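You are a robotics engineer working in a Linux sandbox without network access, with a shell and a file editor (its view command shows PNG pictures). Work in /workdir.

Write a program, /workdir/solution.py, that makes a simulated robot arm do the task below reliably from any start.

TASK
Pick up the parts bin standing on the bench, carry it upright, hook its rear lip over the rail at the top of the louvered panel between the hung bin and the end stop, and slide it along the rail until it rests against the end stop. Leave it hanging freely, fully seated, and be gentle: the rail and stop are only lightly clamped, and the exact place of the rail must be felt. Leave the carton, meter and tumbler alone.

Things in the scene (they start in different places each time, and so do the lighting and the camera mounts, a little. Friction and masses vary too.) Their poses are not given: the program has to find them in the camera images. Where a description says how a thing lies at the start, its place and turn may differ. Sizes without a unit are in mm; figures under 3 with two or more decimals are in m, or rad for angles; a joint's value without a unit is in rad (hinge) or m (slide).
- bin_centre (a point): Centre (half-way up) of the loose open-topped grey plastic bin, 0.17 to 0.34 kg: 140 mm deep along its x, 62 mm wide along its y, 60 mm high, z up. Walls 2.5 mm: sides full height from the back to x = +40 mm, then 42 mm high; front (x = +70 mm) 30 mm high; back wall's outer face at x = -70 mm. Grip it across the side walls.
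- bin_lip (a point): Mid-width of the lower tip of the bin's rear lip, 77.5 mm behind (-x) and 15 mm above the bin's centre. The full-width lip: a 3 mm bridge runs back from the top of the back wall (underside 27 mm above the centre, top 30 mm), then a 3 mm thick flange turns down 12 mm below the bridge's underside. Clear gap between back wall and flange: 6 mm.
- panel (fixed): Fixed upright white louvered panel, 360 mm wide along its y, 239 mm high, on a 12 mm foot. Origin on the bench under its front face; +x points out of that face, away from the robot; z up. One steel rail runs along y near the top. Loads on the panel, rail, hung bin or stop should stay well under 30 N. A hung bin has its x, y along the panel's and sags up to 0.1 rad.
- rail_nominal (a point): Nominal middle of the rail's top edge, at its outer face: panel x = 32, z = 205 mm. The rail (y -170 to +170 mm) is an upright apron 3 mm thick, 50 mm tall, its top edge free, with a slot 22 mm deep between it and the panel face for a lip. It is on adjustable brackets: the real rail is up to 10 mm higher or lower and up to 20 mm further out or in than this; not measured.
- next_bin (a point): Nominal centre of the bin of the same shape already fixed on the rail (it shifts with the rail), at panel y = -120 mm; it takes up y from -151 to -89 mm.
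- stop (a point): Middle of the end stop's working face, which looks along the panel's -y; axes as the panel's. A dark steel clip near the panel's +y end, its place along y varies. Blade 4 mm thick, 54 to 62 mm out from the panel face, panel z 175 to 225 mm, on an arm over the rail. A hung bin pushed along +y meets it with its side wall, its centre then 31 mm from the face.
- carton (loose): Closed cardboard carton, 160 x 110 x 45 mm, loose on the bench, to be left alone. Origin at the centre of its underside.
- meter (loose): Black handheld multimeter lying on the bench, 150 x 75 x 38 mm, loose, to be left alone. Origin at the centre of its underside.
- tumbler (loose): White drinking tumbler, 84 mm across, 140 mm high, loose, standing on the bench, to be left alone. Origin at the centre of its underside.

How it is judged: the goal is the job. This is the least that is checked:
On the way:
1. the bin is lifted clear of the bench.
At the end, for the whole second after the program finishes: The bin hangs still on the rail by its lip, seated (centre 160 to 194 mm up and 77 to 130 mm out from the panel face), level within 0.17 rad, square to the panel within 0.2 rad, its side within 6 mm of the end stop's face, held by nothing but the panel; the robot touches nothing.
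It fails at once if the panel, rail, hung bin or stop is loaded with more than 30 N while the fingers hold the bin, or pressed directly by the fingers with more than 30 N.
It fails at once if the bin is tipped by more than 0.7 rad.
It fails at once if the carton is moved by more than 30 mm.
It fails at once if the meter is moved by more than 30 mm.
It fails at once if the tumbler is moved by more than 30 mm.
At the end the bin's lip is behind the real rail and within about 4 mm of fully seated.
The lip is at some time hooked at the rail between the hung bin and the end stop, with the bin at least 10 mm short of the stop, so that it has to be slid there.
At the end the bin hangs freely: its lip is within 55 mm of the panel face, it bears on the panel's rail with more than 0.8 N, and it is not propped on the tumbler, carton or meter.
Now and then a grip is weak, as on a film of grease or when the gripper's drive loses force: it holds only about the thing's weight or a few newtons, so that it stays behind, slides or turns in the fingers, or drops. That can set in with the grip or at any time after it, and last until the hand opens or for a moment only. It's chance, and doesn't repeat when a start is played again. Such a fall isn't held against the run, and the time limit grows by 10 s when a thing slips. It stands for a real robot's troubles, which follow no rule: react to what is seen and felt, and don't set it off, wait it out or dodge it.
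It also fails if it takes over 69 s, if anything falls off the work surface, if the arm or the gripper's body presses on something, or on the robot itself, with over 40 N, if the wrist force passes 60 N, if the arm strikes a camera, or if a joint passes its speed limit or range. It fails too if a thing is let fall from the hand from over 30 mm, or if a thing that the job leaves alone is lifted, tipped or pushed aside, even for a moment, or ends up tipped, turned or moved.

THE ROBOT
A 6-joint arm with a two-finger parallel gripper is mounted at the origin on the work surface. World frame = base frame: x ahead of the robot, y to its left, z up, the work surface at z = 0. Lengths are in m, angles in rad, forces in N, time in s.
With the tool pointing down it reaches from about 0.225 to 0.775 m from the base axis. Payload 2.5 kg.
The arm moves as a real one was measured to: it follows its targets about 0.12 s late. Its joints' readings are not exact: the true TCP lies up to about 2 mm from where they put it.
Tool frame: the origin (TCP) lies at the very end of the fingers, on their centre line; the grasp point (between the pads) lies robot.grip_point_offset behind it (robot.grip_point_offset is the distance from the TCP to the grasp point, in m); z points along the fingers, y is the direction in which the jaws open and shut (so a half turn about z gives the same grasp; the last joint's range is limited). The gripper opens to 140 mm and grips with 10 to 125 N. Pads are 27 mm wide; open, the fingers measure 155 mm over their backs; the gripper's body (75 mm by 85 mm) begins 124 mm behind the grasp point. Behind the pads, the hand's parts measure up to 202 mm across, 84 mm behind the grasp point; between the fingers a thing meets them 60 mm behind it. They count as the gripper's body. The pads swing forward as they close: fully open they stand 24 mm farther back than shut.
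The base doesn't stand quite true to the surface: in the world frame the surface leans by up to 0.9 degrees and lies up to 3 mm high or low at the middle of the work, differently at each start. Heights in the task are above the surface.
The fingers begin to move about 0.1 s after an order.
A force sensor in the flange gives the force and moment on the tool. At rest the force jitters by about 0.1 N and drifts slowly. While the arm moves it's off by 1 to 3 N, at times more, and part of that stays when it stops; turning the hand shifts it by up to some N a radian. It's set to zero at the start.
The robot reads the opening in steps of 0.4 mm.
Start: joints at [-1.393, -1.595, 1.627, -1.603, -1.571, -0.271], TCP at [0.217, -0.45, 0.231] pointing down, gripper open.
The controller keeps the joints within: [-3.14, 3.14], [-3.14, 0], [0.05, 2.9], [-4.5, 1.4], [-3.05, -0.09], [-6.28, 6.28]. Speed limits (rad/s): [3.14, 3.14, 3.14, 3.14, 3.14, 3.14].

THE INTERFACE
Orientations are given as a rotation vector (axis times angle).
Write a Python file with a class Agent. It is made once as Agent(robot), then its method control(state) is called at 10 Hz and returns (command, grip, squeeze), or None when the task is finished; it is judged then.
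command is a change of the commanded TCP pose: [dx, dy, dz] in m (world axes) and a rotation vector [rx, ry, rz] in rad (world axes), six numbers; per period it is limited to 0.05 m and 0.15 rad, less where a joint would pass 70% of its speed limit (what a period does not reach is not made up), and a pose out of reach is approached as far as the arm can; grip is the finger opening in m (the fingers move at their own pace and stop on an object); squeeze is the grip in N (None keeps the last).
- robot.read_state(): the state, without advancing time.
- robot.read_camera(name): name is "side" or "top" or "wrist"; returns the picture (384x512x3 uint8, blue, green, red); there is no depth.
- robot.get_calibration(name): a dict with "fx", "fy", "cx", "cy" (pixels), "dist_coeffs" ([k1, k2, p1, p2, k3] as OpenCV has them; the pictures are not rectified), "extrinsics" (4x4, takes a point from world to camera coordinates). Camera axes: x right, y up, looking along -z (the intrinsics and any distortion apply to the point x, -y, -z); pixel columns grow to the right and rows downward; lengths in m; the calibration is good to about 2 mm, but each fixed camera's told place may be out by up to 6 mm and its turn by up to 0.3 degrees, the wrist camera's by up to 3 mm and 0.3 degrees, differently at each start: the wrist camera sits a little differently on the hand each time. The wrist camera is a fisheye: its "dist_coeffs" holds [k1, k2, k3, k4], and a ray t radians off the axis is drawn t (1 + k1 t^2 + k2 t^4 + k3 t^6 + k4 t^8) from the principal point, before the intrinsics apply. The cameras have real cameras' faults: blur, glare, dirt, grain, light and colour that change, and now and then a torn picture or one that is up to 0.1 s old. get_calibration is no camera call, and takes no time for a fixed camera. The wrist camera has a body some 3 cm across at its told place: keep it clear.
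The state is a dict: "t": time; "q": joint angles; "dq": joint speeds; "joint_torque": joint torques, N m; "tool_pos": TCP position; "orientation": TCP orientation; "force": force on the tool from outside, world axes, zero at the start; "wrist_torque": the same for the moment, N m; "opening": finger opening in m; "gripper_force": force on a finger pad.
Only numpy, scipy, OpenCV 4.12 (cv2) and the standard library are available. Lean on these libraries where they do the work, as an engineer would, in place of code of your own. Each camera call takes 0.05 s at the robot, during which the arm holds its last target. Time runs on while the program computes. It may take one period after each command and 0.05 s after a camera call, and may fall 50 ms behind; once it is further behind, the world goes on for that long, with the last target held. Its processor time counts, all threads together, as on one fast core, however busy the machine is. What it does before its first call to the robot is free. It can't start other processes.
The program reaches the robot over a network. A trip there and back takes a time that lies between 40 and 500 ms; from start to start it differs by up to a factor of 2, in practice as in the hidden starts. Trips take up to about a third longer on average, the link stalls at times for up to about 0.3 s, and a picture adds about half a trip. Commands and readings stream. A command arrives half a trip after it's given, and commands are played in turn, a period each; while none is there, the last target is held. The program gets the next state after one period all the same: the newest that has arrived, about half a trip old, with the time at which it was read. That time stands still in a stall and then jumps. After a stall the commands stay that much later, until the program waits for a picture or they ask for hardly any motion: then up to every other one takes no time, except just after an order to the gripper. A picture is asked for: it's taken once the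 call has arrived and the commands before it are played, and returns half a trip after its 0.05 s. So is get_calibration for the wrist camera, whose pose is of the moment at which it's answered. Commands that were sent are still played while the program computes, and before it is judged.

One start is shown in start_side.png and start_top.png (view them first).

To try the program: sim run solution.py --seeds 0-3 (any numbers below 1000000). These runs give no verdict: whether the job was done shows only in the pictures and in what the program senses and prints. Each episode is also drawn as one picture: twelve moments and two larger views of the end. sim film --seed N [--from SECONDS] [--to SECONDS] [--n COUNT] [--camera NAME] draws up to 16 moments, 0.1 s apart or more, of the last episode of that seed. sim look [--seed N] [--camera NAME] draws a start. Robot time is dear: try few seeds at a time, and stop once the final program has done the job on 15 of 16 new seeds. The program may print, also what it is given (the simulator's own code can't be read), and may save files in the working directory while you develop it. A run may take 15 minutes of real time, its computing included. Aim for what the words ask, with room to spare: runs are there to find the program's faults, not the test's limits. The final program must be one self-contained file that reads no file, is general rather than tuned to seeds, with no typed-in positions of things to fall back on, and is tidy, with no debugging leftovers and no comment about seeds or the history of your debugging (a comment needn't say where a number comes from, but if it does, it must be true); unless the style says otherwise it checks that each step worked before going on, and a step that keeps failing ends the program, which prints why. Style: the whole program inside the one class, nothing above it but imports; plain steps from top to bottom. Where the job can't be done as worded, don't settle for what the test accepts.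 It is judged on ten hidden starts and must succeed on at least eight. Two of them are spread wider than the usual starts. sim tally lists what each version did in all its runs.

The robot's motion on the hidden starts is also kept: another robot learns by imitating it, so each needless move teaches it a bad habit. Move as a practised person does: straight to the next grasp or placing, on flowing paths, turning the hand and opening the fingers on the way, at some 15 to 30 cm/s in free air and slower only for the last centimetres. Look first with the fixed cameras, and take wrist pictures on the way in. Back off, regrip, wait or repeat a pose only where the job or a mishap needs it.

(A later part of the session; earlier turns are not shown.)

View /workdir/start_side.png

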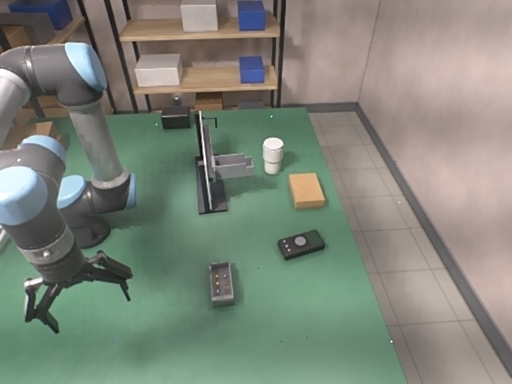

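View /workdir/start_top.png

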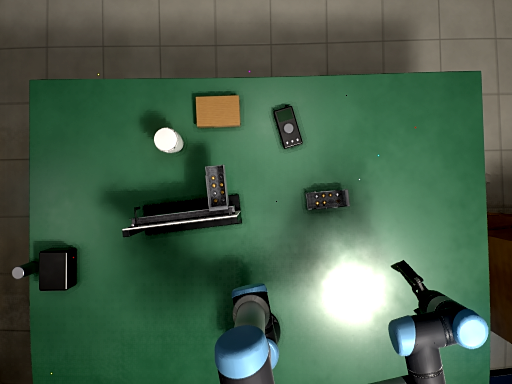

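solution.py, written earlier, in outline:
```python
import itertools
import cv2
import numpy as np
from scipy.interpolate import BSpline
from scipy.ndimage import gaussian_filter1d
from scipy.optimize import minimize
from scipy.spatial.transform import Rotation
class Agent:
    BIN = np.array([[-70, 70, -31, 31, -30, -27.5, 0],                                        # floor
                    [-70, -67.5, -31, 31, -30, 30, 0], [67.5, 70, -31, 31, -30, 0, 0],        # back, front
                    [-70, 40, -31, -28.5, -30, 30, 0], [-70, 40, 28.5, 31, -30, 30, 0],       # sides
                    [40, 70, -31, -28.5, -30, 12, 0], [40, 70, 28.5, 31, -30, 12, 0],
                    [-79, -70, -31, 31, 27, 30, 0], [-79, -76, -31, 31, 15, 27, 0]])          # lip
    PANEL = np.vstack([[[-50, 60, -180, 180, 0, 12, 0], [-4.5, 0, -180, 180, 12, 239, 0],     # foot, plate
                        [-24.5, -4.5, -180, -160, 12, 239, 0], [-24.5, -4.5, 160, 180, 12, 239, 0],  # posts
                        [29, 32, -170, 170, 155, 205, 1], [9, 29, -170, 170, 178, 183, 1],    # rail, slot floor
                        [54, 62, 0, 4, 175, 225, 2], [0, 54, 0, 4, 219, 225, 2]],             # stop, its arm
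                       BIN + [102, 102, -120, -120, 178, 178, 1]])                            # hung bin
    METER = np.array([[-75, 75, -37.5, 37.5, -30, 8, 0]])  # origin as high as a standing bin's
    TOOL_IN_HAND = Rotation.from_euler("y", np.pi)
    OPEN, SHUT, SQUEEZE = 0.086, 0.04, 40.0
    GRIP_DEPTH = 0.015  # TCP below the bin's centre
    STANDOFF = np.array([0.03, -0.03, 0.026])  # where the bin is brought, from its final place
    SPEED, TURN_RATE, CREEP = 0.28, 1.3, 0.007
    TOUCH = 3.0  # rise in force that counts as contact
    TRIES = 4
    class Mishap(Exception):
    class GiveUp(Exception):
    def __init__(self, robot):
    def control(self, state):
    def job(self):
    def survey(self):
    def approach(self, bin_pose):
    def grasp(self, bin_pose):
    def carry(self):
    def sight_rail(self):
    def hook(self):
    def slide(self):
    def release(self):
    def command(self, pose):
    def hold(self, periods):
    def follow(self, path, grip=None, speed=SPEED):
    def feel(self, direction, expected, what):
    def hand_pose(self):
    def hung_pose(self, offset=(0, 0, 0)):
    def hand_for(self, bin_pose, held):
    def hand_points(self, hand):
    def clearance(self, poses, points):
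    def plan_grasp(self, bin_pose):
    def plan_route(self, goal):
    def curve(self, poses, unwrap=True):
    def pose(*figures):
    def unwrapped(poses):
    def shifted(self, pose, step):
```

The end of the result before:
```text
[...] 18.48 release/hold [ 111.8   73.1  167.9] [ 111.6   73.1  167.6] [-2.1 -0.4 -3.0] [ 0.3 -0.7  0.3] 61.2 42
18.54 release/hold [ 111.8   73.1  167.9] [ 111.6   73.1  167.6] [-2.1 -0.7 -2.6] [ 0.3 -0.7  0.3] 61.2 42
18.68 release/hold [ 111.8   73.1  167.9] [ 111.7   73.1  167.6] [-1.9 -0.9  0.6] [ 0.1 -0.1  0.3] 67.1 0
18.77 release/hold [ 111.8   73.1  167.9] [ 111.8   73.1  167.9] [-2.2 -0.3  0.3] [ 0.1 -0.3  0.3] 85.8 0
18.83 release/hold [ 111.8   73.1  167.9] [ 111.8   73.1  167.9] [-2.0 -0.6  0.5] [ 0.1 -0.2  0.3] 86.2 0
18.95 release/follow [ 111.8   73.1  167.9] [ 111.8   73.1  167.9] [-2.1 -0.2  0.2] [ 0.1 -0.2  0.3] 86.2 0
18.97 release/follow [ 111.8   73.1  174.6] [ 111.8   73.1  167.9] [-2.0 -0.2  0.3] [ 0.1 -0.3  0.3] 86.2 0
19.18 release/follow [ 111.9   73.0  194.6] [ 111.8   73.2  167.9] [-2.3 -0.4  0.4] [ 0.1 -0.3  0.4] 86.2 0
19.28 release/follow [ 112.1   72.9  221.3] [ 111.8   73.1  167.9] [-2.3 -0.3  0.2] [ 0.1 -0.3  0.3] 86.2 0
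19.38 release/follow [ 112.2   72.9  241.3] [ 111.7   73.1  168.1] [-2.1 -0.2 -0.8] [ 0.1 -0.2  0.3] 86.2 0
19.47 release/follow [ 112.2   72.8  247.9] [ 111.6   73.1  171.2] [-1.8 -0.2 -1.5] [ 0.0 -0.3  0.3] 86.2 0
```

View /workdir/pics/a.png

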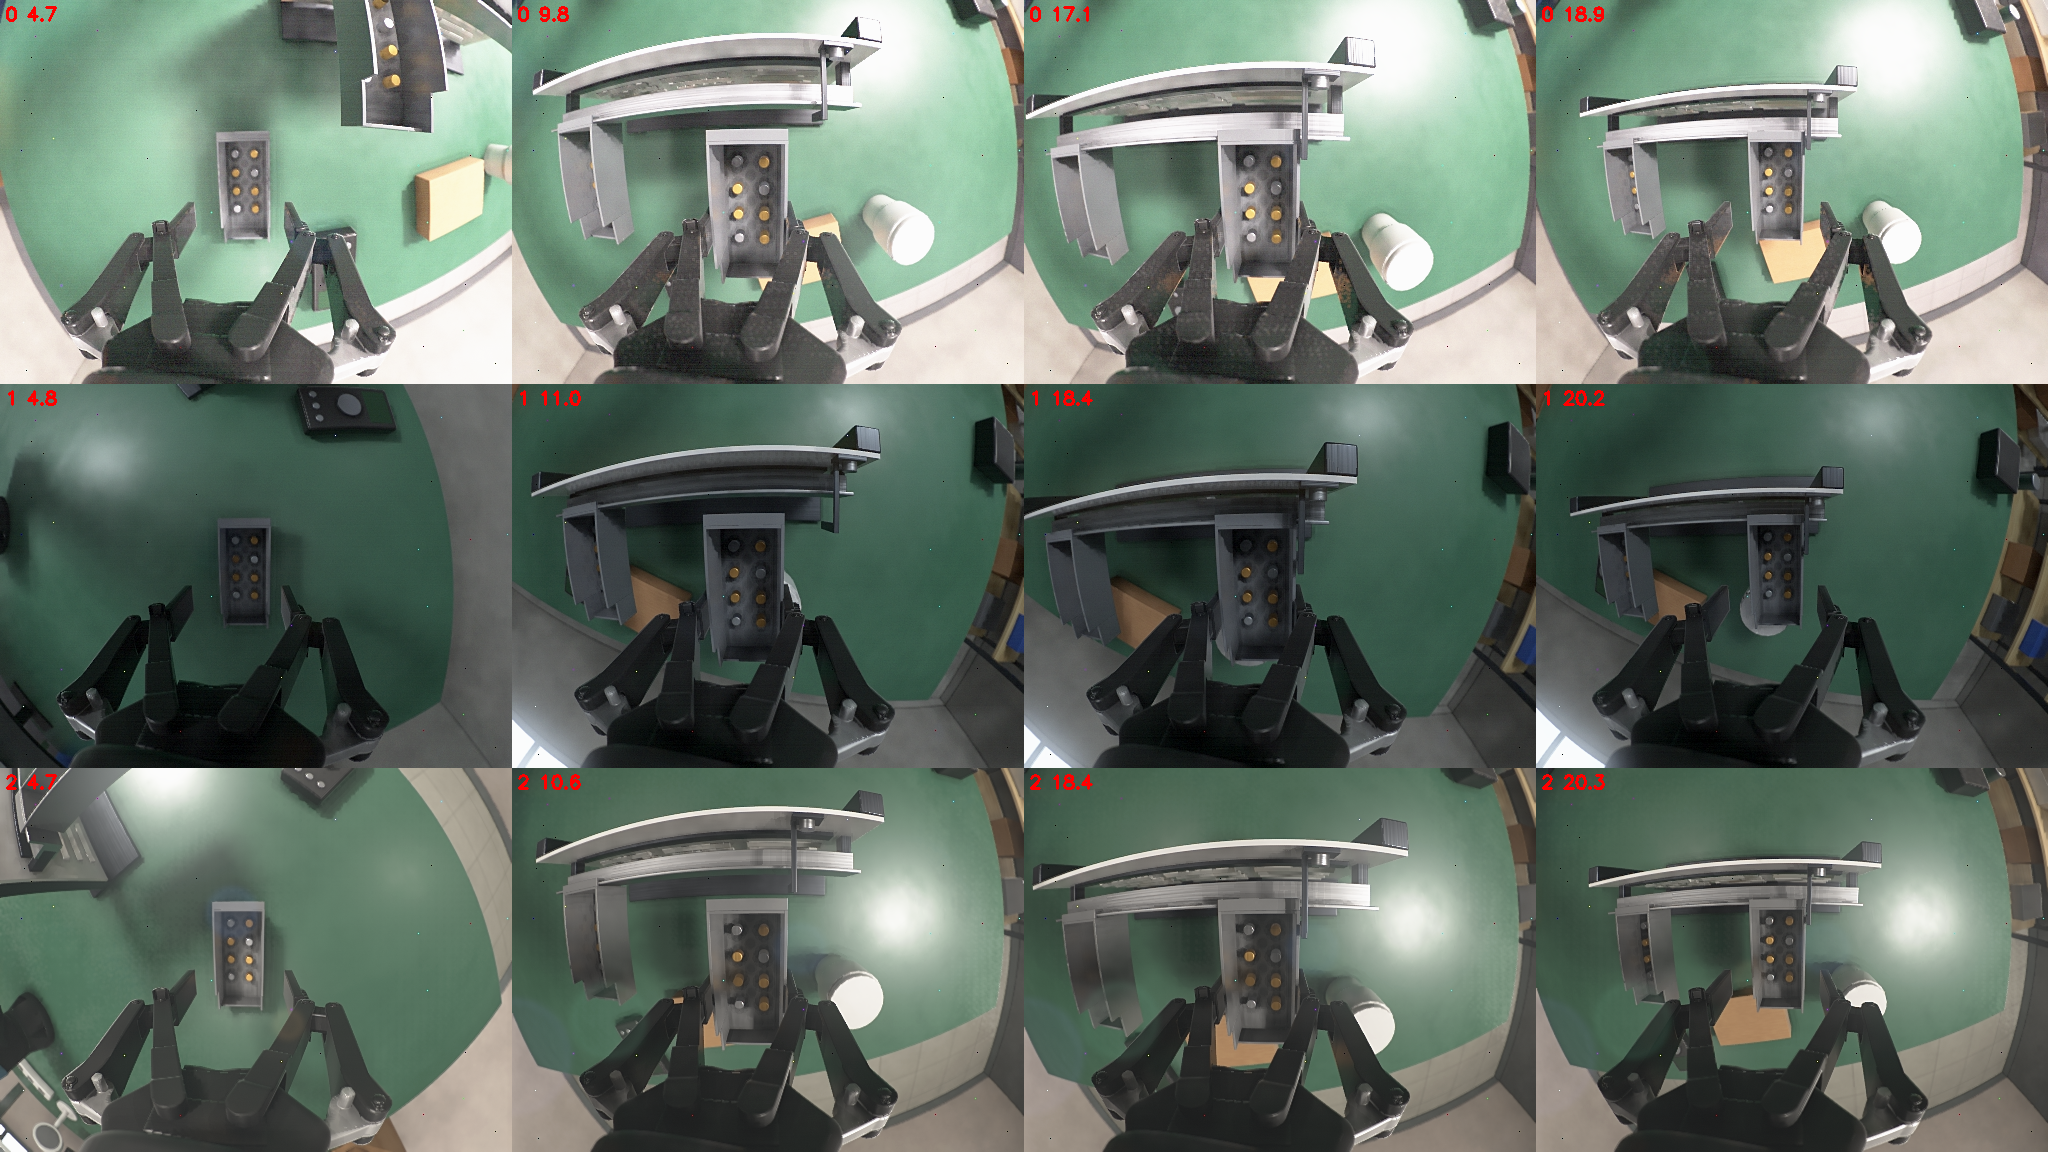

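```bash
cd /workdir; cat > dev/t3.py <<'E'
import os; os.environ['OPENBLAS_NUM_THREADS']='1'
import sys,pickle,cv2,numpy as np,time
cv2.setNumThreads(1); sys.path.insert(0,'.')
from solution import Agent
np.set_printoptions(precision=2,suppress=True,linewidth=200,legacy='1.25')
A=self=Agent(None); C=A.make_shape(np.array([[-80,80,-55,55,-30,15,0]]),.008)
for i,j in ((11,0),(11,1),(9,0),(18,1),(5,0),(4,1),(24,1),(20,0)):
    d=pickle.load(open('data/s%d.pkl'%i,'rb'))
    V=[A.make_view(d[n][j],d[n+'_c']) for n in ('side','top')]
    A.panel=A.find_panel(V)
    others, spread = [(self.panel_shape, self.panel)], self.pose(0.01, 0.01, 0, 0.15)
    views = [self.without(view, self.panel_shape, self.panel) for view in V]
    places = {0: np.arange(-0.27, 0.32, 0.012), 1: np.arange(-0.33, 0.55, 0.012)}
    scans = [self.scan(views, self.bin_shape, self.pose(0.5, -0.2, 0.03, yaw), places, every=3) for yaw in np.arange(18) * np.pi / 18]
    near = {0: np.arange(-3, 4) * 0.005, 1: np.arange(-3, 4) * 0.005, 3: np.arange(-1, 2) * 0.08}
    print(i,j)
    for p in self.peaks(scans,5,.06):
        f=lambda sh,p: np.array([A.fit([v],sh,p,near,spread,others)[1] for v in views])
        u,v=A.project(V[0],*V[0]['to_camera'][:3]@np.r_[p[:3],1]); u=int(u);v=int(v)
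        print('  ',p[[0,1,3]],f(A.bin_shape,p),f(A.bin_shape,p+A.pose(0,0,0,np.pi)),'m',f(A.meter_shape,p),'c',f(C,p),np.median(d['side'][j][v-6:v+7,u-6:u+7],axis=(0,1)))
E
python3 dev/t3.py
```

```text
11 0
   [ 0.77 -0.13  0.  ] [0.54 0.74] [0.48 0.64] m [0.72 0.76] c [0.49 0.71] [93. 92. 87.]
   [0.72 0.02 0.17] [0.28 0.29] [0.33 0.28] m [0.42 0.31] c [0.35 0.22] [81. 95. 74.]
   [0.73 0.19 2.79] [0.66 0.26] [0.69 0.27] m [0.82 0.3 ] c [0.88 0.32] [193. 237. 253.]
   [ 0.46 -0.15  2.27] [0.43 0.29] [0.35 0.35] m [0.42 0.34] c [0.38 0.27] [85. 85. 82.]
   [0.72 0.09 0.  ] [0.44 0.41] [0.5  0.34] m [0.54 0.37] c [0.47 0.45] [133. 165. 190.]
11 1
   [ 0.77 -0.13  0.  ] [0.55 0.64] [0.49 0.62] m [0.75 0.69] c [0.48 0.63] [118. 118. 110.]
   [ 0.46 -0.15  2.27] [0.43 0.37] [0.32 0.39] m [0.41 0.44] c [0.34 0.24] [110. 110. 106.]
   [0.73 0.19 0.17] [0.71 0.27] [0.82 0.25] m [0.79 0.26] c [0.92 0.27] [188. 234. 252.]
   [ 0.77 -0.06  0.  ] [0.28 0.27] [0.29 0.25] m [0.28 0.3 ] c [0.18 0.35] [129. 149. 105.]
   [0.72 0.09 0.  ] [0.46 0.4 ] [0.47 0.31] m [0.52 0.38] c [0.46 0.44] [115. 144. 167.]
9 0
   [ 0.52 -0.33  0.52] [0.83 0.66] [0.57 0.66] m [0.54 0.47] c [0.34 0.44] [75. 78. 80.]
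   [ 0.76 -0.17  0.  ] [0.52 0.5 ] [0.53 0.49] m [0.68 0.73] c [0.43 0.45] [81. 81. 76.]
   [ 0.54 -0.39  0.52] [0.42 0.43] [0.38 0.39] m [0.41 0.35] c [0.27 0.49] [72. 79. 61.]
   [0.79 0.11 1.57] [0.25 0.4 ] [0.35 0.41] m [0.43 0.53] c [0.83 0.9 ] [119. 150. 180.]
   [ 0.75 -0.01  2.97] [0.34 0.26] [0.37 0.32] m [0.46 0.25] c [0.24 0.27] [56. 66. 59.]
18 1
   [ 0.77 -0.09  0.  ] [0.44 0.77] [0.48 0.74] m [0.73 1.11] c [0.41 0.63] [117. 117. 119.]
   [ 0.54 -0.24  0.52] [0.62 0.84] [0.47 0.79] m [0.54 0.75] c [0.46 0.46] [100. 100. 105.]
   [0.76 0.11 0.17] [0.48 0.65] [0.46 0.59] m [0.66 0.73] c [0.57 0.6 ] [156. 201. 238.]
   [0.81 0.33 0.17] [0.41 0.48] [0.39 0.42] m [0.3  0.55] c [0.28 0.3 ] [136. 153. 113.]
   [ 0.76 -0.15  2.97] [0.36 0.54] [0.21 0.59] m [0.21 0.63] c [0.33 0.47] [133. 150. 115.]
5 0
   [ 0.78 -0.16  0.  ] [0.53 0.82] [0.55 0.69] m [0.74 1.08] c [0.49 0.87] [114. 117. 113.]
   [ 0.61 -0.22  0.52] [0.42 0.56] [0.7  0.64] m [0.56 0.67] c [0.36 0.38] [76. 86. 91.]
   [ 0.76 -0.03  2.97] [0.61 0.38] [0.57 0.49] m [0.69 0.43] c [0.58 0.5 ] [ 92. 111.  92.]
   [0.81 0.08 1.57] [0.26 0.58] [0.39 0.59] m [0.42 0.79] c [0.94 1.52] [173. 227. 250.]
   [ 0.61 -0.28  0.17] [0.29 0.36] [0.27 0.35] m [0.27 0.37] c [0.31 0.32] [ 90. 103.  76.]
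4 1
   [ 0.81 -0.1   2.79] [0.37 0.71] [0.47 0.79] m [0.64 1.02] c [0.32 0.55] [67. 77. 79.]
   [ 0.53 -0.12  2.79] [0.36 0.67] [0.56 0.72] m [0.49 0.61] c [0.29 0.48] [52. 59. 61.]
   [0.82 0.12 1.92] [0.24 0.51] [0.3  0.52] m [0.55 0.64] c [0.91 1.43] [ 80. 120. 157.]
   [0.82 0.05 0.52] [0.41 0.34] [0.35 0.36] m [0.41 0.51] c [0.38 0.36] [ 79. 117. 157.]
   [ 0.82 -0.01  0.17] [0.23 0.52] [0.27 0.54] m [0.32 0.47] c [0.23 0.3 ] [73. 99. 74.]
24 1
   [ 0.58 -0.34  0.  ] [0.94 1.1 ] [0.6  0.88] m [0.67 0.92] c [0.34 0.65] [52. 53. 52.]
   [ 0.76 -0.17  0.17] [0.55 0.69] [0.57 0.66] m [0.74 1.04] c [0.38 0.74] [116. 124. 112.]
   [0.72 0.19 1.57] [0.43 0.79] [0.49 0.79] m [0.58 1.03] c [0.92 1.57] [100. 133. 159.]
   [0.66 0.17 1.57] [0.14 0.37] [0.22 0.36] m [0.2  0.38] c [0.34 0.31] [109. 122. 103.]
   [0.75 0.03 0.35] [0.38 0.5 ] [0.28 0.46] m [0.48 0.44] c [0.09 0.23] [65. 72. 64.]
20 0
   [ 0.57 -0.16  0.87] [0.44 0.57] [0.64 0.61] m [0.53 0.59] c [0.35 0.4 ] [50. 55. 52.]
   [ 0.77 -0.11  2.79] [0.41 0.63] [0.53 0.6 ] m [0.73 0.75] c [0.55 0.75] [66. 71. 62.]
   [0.77 0.08 1.22] [0.43 0.72] [0.36 0.72] m [0.47 1.  ] c [1.16 1.5 ] [110. 147. 169.]
   [0.81 0.03 1.22] [0.7  0.56] [0.73 0.56] m [0.73 0.77] c [1.13 1.49] [109. 146. 169.]
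   [0.7  0.08 1.22] [0.48 0.32] [0.4  0.31] m [0.56 0.4 ] c [0.54 0.37] [64. 77. 51.]
```

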